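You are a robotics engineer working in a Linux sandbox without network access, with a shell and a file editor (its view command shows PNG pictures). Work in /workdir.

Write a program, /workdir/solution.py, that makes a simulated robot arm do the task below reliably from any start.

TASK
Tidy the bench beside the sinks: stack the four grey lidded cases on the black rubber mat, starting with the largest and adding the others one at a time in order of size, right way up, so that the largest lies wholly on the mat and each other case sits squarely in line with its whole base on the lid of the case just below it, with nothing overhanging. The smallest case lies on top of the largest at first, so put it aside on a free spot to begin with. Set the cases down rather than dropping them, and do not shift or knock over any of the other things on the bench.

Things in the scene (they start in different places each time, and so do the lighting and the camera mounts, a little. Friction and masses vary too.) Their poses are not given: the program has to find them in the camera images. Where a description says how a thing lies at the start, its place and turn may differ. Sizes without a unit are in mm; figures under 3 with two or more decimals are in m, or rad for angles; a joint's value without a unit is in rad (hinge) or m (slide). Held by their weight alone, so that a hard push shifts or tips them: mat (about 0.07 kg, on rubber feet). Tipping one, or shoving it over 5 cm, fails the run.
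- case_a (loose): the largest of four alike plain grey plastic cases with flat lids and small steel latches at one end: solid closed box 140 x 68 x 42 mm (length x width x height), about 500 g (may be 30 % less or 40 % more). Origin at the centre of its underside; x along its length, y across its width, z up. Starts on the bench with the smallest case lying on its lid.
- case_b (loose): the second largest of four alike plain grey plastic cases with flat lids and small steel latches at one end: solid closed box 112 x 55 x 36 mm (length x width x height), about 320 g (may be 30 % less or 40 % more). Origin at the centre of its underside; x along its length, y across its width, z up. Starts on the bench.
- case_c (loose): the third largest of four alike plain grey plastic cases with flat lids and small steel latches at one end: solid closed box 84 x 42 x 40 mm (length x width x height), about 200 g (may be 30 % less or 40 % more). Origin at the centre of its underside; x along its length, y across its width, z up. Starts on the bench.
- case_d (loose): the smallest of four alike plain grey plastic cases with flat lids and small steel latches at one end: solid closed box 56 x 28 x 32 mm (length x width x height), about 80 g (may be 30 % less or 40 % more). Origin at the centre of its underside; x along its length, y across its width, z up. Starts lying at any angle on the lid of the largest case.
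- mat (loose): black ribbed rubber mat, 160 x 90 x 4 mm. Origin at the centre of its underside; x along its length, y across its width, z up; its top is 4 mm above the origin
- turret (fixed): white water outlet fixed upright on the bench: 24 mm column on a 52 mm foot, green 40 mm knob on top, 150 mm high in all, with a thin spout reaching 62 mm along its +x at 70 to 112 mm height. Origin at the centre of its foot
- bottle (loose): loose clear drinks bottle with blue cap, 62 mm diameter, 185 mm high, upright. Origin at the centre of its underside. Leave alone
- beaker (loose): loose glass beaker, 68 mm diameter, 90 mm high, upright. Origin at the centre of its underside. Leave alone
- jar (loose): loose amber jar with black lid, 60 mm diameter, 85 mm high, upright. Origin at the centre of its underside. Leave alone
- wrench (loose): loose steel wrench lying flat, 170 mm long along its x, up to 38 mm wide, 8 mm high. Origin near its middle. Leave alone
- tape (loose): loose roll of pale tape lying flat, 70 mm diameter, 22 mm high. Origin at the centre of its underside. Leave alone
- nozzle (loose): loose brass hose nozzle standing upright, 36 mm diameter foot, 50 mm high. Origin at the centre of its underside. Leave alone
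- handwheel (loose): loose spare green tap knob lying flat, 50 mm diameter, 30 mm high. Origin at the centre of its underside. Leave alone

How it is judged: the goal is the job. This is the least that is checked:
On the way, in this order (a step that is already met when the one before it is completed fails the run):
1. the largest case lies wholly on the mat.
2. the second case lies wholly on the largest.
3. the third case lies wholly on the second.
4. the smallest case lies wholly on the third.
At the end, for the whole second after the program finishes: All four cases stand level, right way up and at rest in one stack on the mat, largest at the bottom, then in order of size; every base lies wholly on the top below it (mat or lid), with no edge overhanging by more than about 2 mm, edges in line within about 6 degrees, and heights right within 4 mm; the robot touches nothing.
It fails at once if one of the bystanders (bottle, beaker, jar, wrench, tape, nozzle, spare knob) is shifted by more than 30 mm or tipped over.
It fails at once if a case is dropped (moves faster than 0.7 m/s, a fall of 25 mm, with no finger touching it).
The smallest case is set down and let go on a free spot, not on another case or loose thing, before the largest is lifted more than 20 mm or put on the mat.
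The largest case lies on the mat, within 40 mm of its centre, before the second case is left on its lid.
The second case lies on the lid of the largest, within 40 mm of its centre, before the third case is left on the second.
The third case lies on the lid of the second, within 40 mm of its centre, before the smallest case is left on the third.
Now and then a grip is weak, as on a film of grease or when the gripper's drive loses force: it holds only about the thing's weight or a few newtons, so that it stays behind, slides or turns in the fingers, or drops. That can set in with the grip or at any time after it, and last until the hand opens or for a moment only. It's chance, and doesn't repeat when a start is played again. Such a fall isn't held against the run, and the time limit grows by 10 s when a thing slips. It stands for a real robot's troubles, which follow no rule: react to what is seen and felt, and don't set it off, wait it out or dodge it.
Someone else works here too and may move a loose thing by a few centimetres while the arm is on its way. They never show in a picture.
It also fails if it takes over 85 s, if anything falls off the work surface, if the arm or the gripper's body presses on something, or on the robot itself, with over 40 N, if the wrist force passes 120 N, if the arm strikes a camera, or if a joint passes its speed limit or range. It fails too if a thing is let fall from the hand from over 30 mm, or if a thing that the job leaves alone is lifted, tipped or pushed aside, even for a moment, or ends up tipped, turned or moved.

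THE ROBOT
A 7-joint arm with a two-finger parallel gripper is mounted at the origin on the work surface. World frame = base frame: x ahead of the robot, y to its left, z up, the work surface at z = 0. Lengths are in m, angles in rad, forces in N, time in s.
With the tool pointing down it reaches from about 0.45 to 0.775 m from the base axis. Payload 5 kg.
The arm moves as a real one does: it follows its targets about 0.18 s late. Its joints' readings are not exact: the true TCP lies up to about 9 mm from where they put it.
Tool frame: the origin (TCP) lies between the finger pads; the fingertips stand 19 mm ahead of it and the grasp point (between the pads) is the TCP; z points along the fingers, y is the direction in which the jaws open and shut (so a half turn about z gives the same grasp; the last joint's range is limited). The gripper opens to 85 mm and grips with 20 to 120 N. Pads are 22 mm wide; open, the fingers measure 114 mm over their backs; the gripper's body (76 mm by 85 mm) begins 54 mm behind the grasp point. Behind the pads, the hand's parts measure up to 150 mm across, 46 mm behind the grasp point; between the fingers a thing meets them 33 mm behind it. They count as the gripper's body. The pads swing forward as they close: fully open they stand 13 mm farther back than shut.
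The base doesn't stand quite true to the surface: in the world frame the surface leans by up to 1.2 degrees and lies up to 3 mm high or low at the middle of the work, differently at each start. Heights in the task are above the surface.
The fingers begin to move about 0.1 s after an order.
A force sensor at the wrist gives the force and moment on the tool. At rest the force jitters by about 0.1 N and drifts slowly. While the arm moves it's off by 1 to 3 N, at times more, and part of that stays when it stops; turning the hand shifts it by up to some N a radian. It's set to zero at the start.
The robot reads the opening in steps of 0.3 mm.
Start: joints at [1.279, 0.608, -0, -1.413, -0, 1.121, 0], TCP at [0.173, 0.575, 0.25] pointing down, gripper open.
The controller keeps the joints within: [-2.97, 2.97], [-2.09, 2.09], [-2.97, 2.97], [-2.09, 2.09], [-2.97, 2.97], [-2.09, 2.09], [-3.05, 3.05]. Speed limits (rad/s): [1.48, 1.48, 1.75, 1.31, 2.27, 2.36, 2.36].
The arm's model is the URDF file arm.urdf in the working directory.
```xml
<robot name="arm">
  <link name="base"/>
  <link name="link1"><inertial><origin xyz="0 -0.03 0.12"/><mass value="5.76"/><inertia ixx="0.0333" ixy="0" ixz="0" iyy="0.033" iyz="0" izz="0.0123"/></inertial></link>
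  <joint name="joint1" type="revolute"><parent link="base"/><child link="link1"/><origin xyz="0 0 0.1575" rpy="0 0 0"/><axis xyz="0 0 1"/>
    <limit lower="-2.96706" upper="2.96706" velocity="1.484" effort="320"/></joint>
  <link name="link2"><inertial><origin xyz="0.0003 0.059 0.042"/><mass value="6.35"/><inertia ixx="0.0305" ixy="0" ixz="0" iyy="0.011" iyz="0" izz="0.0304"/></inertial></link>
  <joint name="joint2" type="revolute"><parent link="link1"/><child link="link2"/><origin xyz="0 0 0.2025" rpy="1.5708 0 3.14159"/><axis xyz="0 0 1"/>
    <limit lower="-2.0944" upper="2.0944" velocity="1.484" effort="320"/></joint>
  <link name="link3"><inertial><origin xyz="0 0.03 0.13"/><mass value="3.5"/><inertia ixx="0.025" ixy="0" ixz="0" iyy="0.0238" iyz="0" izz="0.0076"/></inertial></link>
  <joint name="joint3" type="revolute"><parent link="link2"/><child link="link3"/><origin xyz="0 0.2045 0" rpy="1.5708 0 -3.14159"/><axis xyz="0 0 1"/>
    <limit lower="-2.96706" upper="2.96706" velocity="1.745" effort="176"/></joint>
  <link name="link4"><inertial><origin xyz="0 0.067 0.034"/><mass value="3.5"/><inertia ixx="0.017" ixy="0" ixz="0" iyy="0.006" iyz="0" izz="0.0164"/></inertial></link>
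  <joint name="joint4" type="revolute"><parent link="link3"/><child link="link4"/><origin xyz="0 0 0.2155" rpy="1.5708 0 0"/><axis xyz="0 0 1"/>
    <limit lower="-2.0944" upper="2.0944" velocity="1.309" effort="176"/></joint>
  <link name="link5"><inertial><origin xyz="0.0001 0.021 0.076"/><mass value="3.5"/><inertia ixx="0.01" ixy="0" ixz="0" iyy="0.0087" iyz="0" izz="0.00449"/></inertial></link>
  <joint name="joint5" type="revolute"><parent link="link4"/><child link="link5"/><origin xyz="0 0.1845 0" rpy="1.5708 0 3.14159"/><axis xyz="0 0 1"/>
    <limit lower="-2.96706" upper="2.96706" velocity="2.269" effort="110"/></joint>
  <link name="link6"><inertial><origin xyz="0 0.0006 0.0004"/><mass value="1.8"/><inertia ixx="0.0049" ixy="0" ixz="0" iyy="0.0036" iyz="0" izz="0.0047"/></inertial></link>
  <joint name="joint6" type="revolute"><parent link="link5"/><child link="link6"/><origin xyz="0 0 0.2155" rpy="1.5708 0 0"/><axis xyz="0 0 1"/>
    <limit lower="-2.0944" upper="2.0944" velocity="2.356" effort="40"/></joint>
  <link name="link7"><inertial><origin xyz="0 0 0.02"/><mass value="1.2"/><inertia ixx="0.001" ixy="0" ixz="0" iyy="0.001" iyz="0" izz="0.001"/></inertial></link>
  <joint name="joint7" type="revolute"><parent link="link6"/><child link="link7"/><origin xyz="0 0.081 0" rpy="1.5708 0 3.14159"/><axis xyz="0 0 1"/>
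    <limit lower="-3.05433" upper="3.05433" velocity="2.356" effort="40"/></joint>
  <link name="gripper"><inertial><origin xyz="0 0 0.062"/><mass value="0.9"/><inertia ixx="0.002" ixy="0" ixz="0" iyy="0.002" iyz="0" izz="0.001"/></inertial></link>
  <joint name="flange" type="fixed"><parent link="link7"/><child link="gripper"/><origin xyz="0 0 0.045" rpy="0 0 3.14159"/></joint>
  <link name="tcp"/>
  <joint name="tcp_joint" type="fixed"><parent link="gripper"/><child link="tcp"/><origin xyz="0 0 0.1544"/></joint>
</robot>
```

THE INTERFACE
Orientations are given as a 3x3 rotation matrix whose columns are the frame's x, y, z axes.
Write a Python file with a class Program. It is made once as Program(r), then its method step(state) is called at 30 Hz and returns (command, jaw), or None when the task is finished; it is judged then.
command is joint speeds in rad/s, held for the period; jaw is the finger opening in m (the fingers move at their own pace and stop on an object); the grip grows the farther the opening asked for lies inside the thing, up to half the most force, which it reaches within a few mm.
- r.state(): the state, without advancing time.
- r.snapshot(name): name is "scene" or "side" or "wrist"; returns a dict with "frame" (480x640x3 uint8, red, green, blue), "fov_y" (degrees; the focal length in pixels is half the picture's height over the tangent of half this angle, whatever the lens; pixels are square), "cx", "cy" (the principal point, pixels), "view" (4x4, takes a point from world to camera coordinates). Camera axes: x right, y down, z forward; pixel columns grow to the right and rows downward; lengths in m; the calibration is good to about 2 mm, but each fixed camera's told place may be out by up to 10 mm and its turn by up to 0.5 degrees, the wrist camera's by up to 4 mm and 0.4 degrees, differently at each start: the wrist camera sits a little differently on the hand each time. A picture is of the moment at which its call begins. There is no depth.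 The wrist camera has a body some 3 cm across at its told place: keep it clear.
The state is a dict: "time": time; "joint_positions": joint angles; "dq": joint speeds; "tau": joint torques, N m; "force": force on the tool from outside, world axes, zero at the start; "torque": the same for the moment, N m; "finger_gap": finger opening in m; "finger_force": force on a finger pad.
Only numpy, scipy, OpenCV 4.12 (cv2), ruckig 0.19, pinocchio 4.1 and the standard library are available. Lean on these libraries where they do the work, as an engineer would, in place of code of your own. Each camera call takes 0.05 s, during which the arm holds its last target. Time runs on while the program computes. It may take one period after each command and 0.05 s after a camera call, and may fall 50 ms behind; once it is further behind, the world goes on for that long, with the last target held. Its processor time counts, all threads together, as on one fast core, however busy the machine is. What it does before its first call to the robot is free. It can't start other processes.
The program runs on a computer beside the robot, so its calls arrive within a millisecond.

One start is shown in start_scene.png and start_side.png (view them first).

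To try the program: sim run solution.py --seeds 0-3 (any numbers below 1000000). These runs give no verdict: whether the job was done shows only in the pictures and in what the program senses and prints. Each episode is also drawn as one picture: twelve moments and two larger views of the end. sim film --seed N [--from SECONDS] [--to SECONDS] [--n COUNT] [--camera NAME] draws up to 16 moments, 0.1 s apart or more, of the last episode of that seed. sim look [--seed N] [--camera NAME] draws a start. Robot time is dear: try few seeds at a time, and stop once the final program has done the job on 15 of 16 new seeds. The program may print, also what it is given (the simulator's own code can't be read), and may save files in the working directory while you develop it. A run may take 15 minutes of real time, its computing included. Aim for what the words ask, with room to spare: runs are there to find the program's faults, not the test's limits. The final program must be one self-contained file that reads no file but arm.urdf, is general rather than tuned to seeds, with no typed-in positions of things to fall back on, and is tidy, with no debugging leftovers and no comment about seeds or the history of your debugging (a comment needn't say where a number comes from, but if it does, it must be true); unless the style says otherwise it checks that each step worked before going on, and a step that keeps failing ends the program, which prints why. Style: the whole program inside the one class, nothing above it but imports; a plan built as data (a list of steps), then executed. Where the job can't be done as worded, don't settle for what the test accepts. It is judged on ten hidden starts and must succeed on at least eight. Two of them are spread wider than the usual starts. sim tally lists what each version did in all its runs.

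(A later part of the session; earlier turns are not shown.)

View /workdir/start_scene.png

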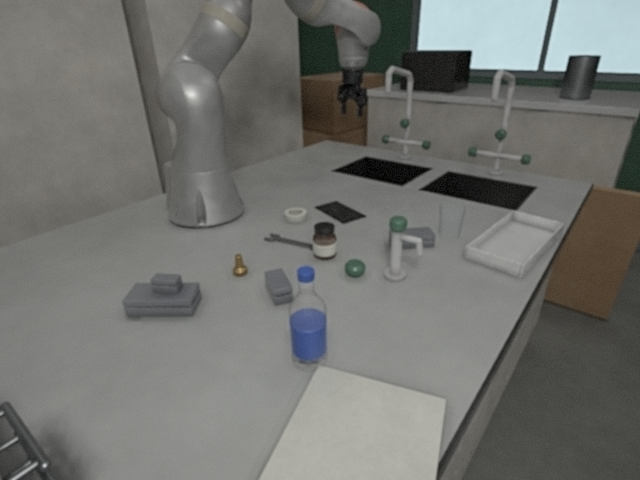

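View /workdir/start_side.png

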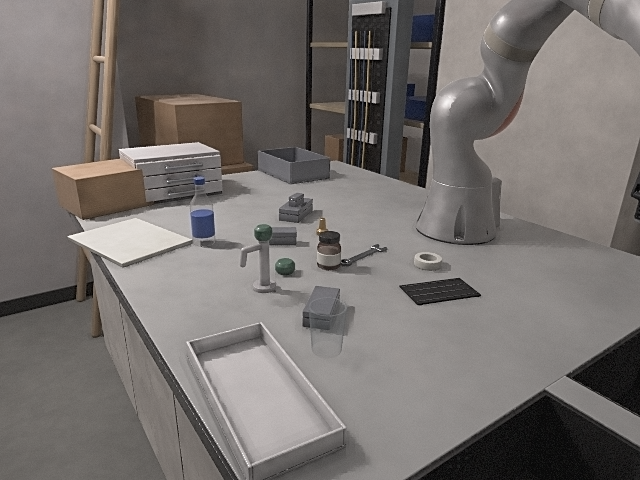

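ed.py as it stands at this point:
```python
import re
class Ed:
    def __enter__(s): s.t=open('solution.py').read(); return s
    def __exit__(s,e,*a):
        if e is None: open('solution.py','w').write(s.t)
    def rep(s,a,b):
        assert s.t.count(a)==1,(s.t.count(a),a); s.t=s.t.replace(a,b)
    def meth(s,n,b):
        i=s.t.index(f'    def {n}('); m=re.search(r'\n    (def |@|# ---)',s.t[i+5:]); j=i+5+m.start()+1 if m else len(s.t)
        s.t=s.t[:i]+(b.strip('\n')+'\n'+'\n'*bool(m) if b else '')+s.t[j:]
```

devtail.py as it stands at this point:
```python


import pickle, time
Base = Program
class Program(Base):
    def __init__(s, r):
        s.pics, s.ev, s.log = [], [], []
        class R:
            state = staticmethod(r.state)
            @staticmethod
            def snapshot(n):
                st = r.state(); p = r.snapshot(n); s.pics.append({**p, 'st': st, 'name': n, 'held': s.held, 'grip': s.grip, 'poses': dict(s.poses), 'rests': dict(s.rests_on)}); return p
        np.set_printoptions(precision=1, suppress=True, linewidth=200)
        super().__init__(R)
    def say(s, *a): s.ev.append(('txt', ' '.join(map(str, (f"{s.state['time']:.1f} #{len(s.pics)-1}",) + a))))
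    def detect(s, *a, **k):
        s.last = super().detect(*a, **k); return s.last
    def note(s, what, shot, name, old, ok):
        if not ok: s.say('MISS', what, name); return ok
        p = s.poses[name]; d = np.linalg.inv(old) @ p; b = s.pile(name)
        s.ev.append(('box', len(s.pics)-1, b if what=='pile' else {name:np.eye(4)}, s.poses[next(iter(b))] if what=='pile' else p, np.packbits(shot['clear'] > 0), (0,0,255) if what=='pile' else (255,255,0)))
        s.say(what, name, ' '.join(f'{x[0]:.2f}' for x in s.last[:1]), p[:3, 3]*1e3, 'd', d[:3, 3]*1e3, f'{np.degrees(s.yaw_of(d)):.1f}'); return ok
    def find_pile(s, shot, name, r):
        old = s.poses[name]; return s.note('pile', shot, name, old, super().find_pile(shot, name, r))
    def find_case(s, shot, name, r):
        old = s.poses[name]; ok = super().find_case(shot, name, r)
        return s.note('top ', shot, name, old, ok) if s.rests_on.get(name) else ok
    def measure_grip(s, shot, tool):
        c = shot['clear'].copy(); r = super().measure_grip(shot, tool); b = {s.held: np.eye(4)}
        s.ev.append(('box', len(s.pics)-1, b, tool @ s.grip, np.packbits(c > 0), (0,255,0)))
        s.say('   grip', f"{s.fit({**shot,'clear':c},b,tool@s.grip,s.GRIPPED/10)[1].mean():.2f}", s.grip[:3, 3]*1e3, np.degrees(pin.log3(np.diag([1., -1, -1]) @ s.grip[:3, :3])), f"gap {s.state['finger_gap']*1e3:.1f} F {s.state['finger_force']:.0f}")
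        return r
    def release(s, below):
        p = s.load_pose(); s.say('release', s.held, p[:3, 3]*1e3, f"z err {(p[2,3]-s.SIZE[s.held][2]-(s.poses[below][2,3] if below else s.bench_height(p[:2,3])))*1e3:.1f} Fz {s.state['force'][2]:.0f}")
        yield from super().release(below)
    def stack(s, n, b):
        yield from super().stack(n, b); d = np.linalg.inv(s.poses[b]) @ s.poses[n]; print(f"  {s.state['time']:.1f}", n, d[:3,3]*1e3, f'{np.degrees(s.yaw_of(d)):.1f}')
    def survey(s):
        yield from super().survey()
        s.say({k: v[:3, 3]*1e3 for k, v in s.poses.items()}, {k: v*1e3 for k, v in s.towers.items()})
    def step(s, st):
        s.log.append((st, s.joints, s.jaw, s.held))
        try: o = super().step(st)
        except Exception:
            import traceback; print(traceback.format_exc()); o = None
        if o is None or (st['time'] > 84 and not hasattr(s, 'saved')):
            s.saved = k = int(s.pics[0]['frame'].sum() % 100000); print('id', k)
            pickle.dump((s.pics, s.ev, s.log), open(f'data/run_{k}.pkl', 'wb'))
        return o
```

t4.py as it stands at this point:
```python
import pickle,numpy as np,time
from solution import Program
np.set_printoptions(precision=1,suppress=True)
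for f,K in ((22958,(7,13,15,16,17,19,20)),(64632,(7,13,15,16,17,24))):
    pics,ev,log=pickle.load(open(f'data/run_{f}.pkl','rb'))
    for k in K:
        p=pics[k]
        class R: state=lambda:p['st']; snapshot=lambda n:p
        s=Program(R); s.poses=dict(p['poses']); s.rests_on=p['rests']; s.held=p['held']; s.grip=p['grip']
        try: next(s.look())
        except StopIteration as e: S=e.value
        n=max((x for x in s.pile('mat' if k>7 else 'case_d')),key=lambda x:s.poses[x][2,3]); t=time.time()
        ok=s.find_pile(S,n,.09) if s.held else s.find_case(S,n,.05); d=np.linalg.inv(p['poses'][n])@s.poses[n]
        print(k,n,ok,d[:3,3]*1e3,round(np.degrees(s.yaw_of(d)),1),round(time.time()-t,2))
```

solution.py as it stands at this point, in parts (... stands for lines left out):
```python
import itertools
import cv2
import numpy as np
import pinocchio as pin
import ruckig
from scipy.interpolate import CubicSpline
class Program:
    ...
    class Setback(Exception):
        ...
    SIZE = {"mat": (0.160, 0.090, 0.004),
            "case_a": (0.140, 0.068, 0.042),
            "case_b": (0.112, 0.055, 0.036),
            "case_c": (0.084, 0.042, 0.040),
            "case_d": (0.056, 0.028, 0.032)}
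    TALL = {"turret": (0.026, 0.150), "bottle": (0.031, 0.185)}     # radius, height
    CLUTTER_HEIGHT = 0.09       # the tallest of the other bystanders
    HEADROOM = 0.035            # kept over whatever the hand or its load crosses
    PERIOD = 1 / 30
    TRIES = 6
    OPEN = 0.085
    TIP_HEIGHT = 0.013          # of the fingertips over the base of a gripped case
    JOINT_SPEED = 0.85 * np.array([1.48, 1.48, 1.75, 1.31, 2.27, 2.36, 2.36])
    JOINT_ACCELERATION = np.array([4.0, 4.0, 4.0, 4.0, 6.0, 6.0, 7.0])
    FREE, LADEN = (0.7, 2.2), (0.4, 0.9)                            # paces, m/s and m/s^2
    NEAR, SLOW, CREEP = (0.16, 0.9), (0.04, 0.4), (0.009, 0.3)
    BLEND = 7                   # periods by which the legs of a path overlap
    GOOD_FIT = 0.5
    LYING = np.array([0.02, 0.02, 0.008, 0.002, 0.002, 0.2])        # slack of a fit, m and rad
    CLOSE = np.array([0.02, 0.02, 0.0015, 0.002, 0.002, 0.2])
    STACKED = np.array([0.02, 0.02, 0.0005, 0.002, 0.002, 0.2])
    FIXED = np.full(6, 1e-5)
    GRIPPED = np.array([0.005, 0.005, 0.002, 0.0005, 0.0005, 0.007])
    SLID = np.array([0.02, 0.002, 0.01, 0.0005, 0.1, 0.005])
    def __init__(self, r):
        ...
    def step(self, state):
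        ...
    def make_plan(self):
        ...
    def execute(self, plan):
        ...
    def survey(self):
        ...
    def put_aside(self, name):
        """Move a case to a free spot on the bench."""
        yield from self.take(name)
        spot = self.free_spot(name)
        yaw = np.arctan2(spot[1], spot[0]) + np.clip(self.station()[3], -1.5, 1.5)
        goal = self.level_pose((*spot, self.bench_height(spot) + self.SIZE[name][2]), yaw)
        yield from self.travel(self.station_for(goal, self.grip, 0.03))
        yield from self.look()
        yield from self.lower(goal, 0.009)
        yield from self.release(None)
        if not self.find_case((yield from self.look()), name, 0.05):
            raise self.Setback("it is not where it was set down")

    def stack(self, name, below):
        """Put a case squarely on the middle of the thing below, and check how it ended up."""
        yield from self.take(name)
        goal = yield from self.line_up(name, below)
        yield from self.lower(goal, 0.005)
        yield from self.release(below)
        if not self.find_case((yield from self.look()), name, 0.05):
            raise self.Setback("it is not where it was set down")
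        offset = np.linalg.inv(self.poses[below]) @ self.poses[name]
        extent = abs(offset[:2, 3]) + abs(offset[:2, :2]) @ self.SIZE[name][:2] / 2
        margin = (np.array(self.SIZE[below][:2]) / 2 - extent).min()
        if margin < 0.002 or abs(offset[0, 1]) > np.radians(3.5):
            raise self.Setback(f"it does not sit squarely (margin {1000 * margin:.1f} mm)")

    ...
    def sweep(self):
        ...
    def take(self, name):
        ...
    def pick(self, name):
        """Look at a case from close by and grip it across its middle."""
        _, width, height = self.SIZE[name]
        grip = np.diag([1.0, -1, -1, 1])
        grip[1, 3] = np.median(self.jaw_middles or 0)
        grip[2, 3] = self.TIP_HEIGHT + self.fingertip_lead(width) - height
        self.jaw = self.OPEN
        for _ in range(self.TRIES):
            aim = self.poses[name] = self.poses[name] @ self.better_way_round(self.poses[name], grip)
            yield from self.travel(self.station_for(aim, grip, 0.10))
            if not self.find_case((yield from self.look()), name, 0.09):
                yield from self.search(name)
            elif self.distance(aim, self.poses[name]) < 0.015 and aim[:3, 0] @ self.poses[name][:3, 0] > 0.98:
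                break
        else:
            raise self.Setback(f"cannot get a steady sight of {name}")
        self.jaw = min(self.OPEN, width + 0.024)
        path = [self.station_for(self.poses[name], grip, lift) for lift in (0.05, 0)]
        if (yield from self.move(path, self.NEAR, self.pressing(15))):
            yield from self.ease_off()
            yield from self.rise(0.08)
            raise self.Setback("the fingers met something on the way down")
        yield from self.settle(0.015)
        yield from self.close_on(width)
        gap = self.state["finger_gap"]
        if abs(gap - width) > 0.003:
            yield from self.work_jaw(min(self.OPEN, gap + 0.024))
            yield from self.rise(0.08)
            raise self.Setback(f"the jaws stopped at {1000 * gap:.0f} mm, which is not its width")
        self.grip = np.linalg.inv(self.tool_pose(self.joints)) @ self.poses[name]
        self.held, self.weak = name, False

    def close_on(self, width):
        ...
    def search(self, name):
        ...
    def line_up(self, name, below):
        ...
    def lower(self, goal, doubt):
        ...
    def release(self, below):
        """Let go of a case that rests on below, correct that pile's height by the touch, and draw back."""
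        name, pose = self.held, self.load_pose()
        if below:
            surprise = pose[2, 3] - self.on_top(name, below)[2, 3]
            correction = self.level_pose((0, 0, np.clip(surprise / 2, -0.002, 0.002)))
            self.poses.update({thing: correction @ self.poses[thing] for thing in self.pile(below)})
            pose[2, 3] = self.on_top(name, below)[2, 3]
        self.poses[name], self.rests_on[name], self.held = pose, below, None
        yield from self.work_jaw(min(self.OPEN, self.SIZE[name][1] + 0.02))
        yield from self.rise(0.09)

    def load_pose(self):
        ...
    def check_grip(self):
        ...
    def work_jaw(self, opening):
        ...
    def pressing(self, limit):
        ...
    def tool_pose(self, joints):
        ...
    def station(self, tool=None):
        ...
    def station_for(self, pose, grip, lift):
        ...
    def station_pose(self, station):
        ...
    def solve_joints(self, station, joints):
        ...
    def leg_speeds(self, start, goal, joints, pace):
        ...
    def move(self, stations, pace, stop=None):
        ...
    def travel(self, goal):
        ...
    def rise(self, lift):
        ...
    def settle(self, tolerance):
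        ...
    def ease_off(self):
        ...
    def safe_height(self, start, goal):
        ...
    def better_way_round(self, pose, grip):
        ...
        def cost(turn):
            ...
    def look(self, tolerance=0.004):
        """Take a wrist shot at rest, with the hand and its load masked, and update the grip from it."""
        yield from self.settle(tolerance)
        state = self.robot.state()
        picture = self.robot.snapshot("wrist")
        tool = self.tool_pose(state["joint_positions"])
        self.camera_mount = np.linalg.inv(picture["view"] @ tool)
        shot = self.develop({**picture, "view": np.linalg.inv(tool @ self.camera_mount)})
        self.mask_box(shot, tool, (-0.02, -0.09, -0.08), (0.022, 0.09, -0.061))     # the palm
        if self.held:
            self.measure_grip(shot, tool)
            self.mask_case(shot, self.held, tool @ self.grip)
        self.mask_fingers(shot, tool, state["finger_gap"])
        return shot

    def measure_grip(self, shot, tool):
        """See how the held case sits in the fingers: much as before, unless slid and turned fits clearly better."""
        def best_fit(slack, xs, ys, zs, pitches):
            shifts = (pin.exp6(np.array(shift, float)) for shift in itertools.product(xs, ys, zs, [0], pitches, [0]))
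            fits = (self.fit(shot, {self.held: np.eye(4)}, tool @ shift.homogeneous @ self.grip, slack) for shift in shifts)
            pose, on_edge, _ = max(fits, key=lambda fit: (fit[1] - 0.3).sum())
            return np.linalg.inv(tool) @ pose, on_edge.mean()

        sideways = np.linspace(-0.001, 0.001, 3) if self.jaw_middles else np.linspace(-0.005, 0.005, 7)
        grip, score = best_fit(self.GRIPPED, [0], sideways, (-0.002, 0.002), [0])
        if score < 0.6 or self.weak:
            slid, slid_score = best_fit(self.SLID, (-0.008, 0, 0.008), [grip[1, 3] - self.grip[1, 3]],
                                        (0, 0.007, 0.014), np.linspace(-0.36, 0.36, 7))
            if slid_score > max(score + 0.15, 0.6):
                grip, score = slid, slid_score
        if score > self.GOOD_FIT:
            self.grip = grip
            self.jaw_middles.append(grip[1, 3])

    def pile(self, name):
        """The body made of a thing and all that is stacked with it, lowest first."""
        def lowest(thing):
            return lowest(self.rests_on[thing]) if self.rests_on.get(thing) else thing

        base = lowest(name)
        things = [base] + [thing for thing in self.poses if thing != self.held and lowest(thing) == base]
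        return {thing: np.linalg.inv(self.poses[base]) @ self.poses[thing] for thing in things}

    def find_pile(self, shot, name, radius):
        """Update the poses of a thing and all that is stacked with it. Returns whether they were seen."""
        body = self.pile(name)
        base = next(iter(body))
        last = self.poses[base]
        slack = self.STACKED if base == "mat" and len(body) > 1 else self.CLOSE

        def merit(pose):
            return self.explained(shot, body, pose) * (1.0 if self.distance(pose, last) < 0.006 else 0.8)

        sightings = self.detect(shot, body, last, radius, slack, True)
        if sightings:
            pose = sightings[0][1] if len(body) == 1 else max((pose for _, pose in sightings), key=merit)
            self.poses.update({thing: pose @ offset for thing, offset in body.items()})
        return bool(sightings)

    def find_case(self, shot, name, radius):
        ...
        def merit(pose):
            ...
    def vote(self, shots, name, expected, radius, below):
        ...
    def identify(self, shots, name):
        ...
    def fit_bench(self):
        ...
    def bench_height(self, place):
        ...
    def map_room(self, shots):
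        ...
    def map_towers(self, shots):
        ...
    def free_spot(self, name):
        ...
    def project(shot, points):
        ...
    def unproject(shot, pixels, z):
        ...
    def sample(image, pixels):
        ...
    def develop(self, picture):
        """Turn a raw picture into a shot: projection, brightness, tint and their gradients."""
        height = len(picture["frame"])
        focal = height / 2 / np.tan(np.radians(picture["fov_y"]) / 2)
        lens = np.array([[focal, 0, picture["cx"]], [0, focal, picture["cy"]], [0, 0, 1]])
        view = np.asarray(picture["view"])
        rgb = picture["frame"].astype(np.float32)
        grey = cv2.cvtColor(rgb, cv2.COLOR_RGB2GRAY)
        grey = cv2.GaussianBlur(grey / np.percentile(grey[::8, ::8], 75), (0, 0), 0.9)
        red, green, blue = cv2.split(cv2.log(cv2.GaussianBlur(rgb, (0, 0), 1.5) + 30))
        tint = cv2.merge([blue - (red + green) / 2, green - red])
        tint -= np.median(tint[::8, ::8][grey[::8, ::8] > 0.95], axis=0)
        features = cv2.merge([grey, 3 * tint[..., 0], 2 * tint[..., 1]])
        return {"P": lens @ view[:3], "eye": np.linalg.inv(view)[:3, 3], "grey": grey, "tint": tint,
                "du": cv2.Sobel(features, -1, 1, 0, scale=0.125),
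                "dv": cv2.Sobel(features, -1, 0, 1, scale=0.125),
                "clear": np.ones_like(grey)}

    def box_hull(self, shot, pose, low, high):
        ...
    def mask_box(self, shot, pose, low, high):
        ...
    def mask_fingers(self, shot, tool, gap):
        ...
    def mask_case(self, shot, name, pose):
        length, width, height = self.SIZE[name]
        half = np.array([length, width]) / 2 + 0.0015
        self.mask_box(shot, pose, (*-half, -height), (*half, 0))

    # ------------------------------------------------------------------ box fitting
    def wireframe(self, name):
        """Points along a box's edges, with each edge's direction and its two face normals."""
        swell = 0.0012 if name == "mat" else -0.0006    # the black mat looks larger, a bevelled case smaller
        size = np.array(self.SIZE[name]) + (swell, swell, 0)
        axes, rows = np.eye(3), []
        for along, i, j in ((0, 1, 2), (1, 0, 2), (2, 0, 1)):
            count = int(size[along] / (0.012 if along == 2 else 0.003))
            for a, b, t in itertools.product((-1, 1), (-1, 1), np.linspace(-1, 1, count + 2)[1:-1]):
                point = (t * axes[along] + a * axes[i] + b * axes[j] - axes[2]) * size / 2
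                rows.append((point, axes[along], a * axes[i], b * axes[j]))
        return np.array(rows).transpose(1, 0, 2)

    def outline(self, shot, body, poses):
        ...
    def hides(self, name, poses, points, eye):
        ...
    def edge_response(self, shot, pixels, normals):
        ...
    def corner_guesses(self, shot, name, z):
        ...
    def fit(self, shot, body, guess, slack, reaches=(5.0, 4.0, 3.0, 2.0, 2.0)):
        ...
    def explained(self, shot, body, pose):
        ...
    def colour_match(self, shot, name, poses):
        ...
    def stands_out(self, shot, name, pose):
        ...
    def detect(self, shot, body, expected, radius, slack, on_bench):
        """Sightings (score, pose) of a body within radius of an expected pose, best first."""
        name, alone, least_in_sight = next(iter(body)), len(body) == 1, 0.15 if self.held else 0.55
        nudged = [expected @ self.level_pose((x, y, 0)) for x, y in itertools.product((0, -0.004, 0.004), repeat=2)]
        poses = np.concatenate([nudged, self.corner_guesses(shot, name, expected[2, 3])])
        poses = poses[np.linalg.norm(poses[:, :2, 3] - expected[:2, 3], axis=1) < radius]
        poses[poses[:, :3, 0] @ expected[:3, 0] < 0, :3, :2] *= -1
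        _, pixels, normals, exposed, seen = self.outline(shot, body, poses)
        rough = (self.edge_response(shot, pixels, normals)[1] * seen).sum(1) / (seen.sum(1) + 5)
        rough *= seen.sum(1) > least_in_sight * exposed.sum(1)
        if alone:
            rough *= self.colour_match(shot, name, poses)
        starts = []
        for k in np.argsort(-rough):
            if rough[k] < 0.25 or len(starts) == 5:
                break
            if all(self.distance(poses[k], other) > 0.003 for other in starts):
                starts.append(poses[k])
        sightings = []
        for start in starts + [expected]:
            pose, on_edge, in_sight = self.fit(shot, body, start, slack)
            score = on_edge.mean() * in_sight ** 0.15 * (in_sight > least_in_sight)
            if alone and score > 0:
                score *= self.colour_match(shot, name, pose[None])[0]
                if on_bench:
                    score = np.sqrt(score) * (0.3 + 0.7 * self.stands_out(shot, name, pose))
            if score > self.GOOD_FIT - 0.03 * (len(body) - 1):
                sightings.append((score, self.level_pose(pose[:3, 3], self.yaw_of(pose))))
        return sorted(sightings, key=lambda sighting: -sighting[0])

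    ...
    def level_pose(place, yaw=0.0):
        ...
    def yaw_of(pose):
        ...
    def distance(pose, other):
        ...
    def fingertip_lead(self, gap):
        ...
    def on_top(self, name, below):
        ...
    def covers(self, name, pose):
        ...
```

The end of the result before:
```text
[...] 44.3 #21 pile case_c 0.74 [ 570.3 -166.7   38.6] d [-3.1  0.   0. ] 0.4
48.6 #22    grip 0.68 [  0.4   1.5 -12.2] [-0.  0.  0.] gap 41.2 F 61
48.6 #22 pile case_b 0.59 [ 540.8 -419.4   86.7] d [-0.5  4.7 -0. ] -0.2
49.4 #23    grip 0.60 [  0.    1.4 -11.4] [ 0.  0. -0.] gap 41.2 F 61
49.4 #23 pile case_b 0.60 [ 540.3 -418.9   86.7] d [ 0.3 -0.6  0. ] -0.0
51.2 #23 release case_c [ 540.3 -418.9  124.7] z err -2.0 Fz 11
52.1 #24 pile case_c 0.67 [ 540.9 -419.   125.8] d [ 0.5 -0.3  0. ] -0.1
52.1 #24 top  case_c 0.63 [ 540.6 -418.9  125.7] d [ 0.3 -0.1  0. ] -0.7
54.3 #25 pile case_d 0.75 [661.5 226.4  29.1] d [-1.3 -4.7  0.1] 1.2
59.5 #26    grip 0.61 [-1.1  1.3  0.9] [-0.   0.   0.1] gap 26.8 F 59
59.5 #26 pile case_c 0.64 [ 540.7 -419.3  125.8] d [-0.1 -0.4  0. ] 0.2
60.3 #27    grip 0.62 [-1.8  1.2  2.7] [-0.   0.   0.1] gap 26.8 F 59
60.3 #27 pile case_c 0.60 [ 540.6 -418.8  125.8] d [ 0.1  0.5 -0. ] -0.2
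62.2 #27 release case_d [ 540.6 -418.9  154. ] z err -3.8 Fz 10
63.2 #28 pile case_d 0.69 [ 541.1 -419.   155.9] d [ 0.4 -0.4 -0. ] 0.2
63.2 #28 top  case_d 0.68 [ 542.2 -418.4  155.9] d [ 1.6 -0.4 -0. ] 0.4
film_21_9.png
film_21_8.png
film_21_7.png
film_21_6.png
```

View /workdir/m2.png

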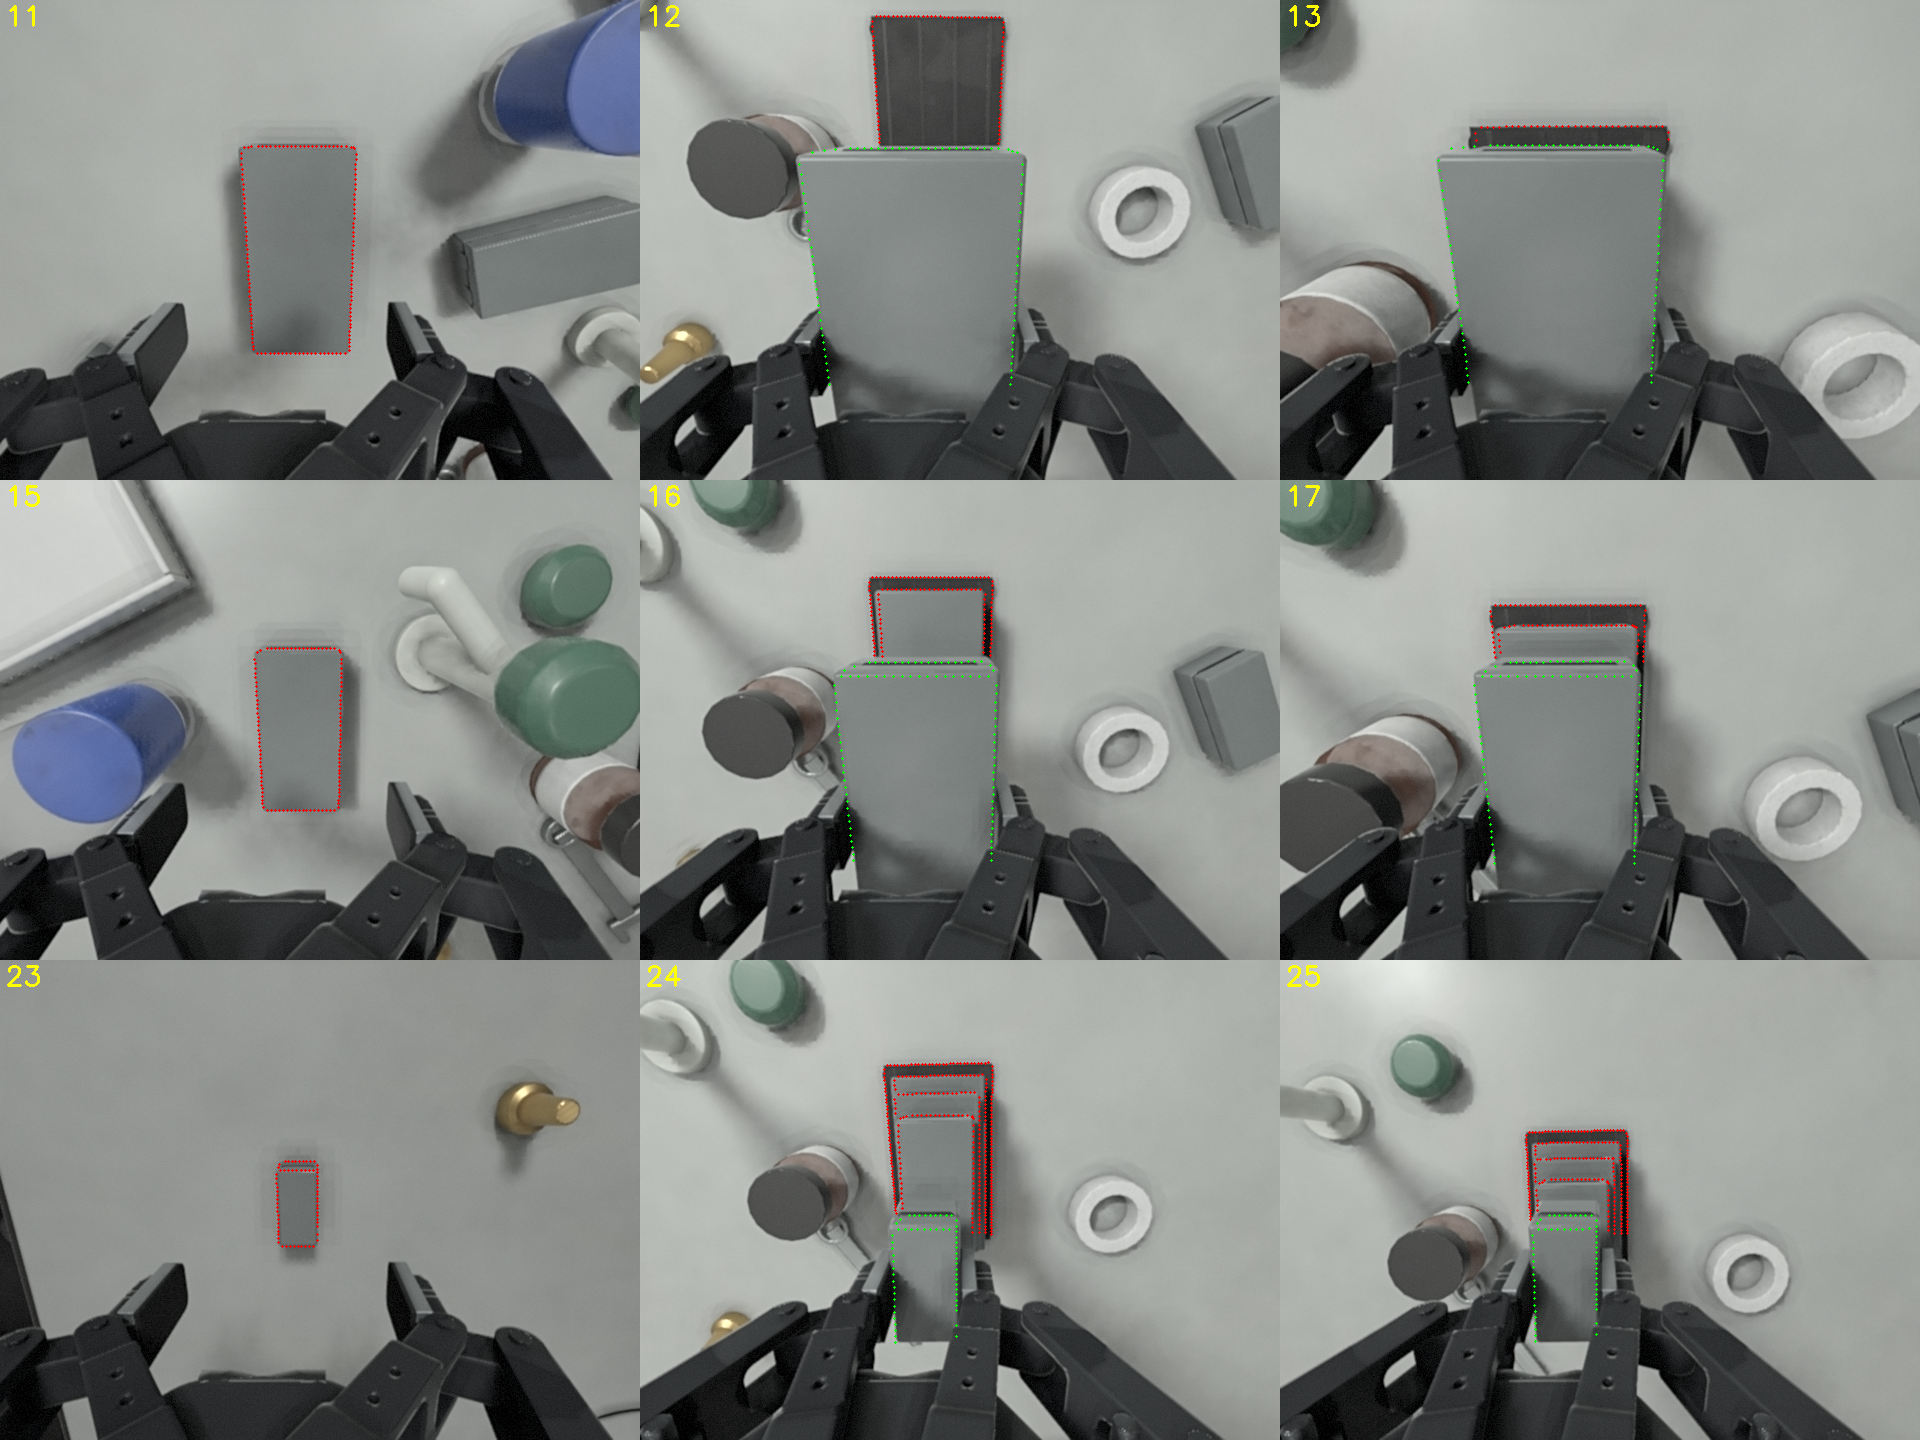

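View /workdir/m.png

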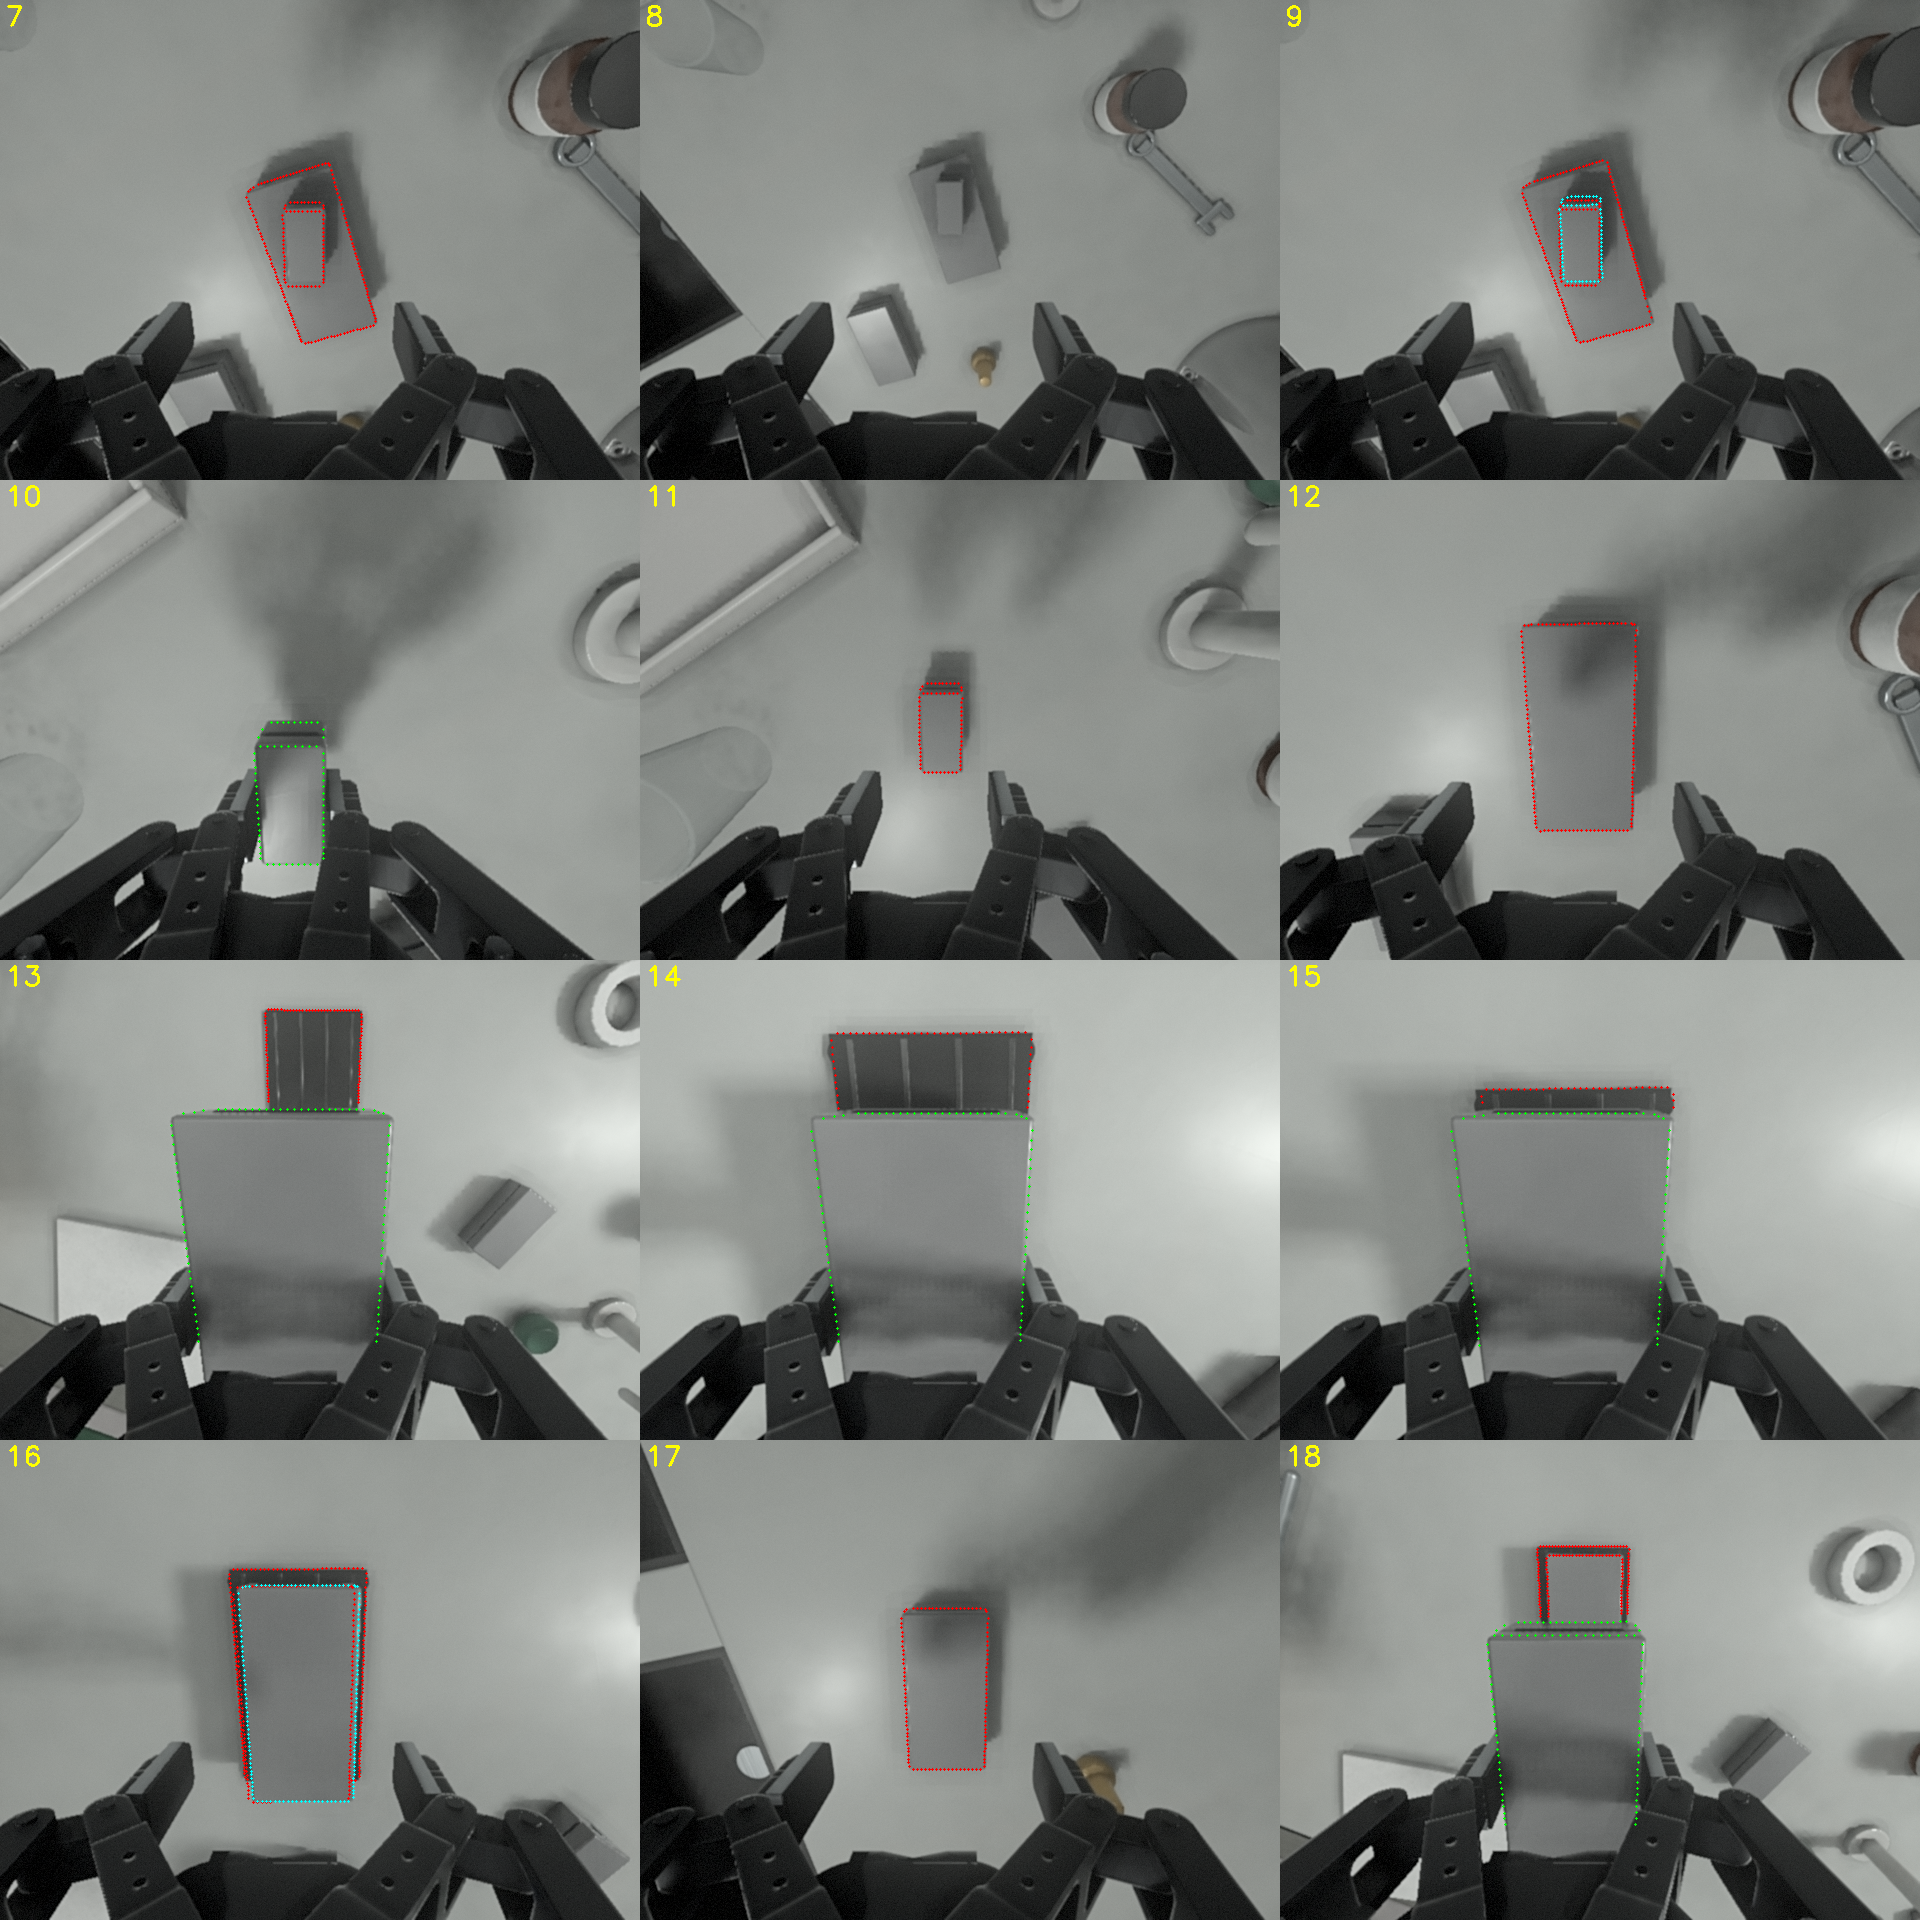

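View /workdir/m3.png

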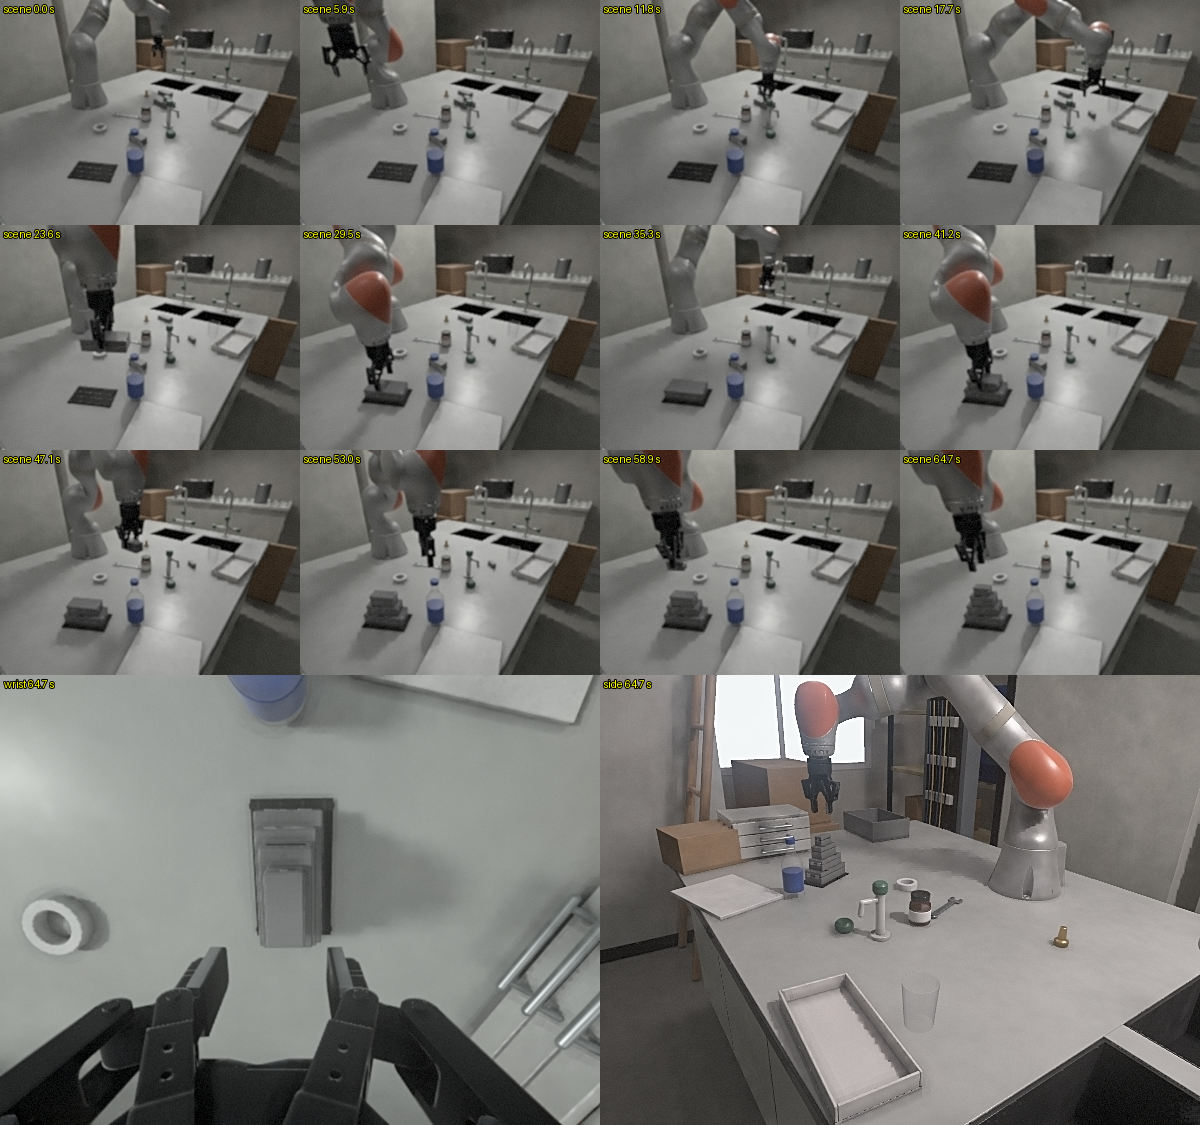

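```bash
cd /workdir; python3 - <<'E'
from ed import Ed
with Ed() as e:
    e.rep('''                rows.append((point''','''                if name == "mat" and along == 0 and abs(t) > 0.85:
                    point[1] += a * 0.0015      # its corner feet stand proud of its sides
                rows.append((point''')
    e.rep('(0.022, 0.09, -0.061)','(0.019, 0.09, -0.061)')
    e.rep('if score < 0.6 or self.weak','if score < 0.48 or self.weak')
    e.rep('max(score + 0.15, 0.6)','max(score + 0.2, 0.62)')
    e.rep('''                if on_bench:
                    score = np.sqrt(score) * (0.3 + 0.7 * self.stands_out(shot, name, pose))
''','''                score = np.sqrt(score) * (0.3 + 0.7 * self.stands_out(shot, name, pose) if on_bench else 0.8)
''')
    e.rep('''name, alone, least_in_sight = next(iter(body)), len(body) == 1, 0.15 if self.held else 0.55''','''name, alone = next(iter(body)), len(body) == 1
        least_in_sight = 0.15 if shot["past_case"] else 0.55''')
    e.rep('''"clear": np.ones_like(grey)}''','''"clear": np.ones_like(grey), "past_case": False}''')
    e.rep('''        self.mask_box(shot, pose, (*-half, -height), (*half, 0))
''','''        self.mask_box(shot, pose, (*-half, -height), (*half, 0))
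        shot["past_case"] = True
''')
    e.rep('def pile(self, name):','def pile(self, name, without=None):')
    e.rep('''        things = [base] + [thing for thing in self.poses if thing != self.held and lowest(thing) == base]''','''        things = [base] + [thing for thing in self.poses if lowest(thing) == base and thing not in (self.held, without)]''')
    e.rep('def find_pile(self, shot, name, radius):','def find_pile(self, shot, name, radius, without=None):')
    e.rep('''they were seen."""
        body = self.pile(name)''','''they were seen."""
        body = self.pile(name, without)''')
    e.rep('''        if not self.find_case((yield from self.look()), name, 0.05):
            raise self.Setback("it is not where it was set down")
        offset''','''        shot = yield from self.look()
        if not self.find_case(shot, name, 0.05):
            raise self.Setback("it is not where it was set down")
        self.mask_case(shot, name, self.poses[name])
        if not self.find_pile(shot, below, 0.05, without=name):
            raise self.Setback(f"cannot see {below} under it")
        offset''')
    e.rep('self.SIZE[name][1] + 0.02))','self.SIZE[name][1] + 0.014))')
    e.rep('self.jaw = min(self.OPEN, width + 0.024)','self.jaw = min(self.OPEN, width + 0.022)')
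t=open('devtail.py').read()
t=t.replace('def find_pile(s, shot, name, r):','def find_pile(s, shot, name, r, without=None):').replace('super().find_pile(shot, name, r)','super().find_pile(shot, name, r, without)')
t=t.replace("            s.saved = k","            for n in ('scene','side'): s.robot.snapshot(n)\n            s.saved = k").replace("f'{np.degrees(s.yaw_of(d)):.1f}')\n    def survey","f'{(np.degrees(s.yaw_of(d))+90)%180-90:.1f}')\n    def survey")
open('devtail.py','w').write(t)
E
cat > t4.py <<'E'
import pickle,numpy as np,time,sys,pinocchio as pin
from solution import Program
np.set_printoptions(precision=1,suppress=True)
for f in sys.argv[1:]:
    pics,ev,log=pickle.load(open(f'data/run_{f}.pkl','rb')); print(f)
    for k in range(7,len(pics)):
        p=pics[k]
        if p['name']!='wrist': continue
        class R: state=lambda:p['st']; snapshot=lambda n:p
        s=Program(R); s.poses=dict(p['poses']); s.rests_on=p['rests']; s.held=p['held']; s.grip=p['grip']; s.weak=True
        try: next(s.look())
        except StopIteration as e: S=e.value
        if s.held:
            d=pin.log6(np.linalg.inv(p['grip'])@s.grip).vector*[1e3,1e3,1e3,57,57,57]
            if abs(d).max()>3.5: print(k,s.held,'grip change',d)
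        elif pics[k-1]['held'] and s.rests_on.get(pics[k-1]['held']):
            n=pics[k-1]['held']; b=s.rests_on[n]; a=s.find_case(S,n,.05); s.mask_case(S,n,s.poses[n]); c=s.find_pile(S,b,.05,n)
            print(k,n,a,c,(np.linalg.inv(s.poses[b])@s.poses[n])[:3,3]*1e3)
E
python3 t4.py 64632 42587 91957 14486
```

```text
64632
13 case_a True True [-0.   0.1 42. ]
15 case_b grip change [ 1.6  0.   3.8  0.   0.  -0. ]
17 case_b True True [-0.4  0.3 35.9]
19 case_c grip change [ 1.5  0.2  4.5  0.  -0.   0. ]
21 case_c True True [ 0.6  0.6 40. ]
25 case_d True True [ 2.5  0.6 32.1]
42587
14 case_a True True [-0.5 -6.  42.2]
17 case_b grip change [ 0.6 -1.8  3.9  0.  -0.   0.1]
18 case_b True True [ 1.5  1.2 36.2]
22 case_c True True [-0.   0.4 40.2]
26 case_d True True [ 8.6 -1.  32. ]
91957
13 case_a True True [ 1.2 -0.6 42.3]
16 case_b grip change [ 0.7  1.5  5.6  0.  -0.   0. ]
18 case_b True True [ 1.5 -0.5 36. ]
22 case_c True True [-0.7  1.  40. ]
26 case_d True True [ 0.5  0.3 32. ]
14486
10 case_d grip change [ 0.6 -3.8  1.3  0.  -0.  -0. ]
16 case_a True True [-0.7  3.1 42.5]
20 case_b True True [-1.4  0.1 36. ]
24 case_c True True [ 0.2 -0.5 40. ]
28 case_d True True [ 1.3 -0.1 32. ]
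```

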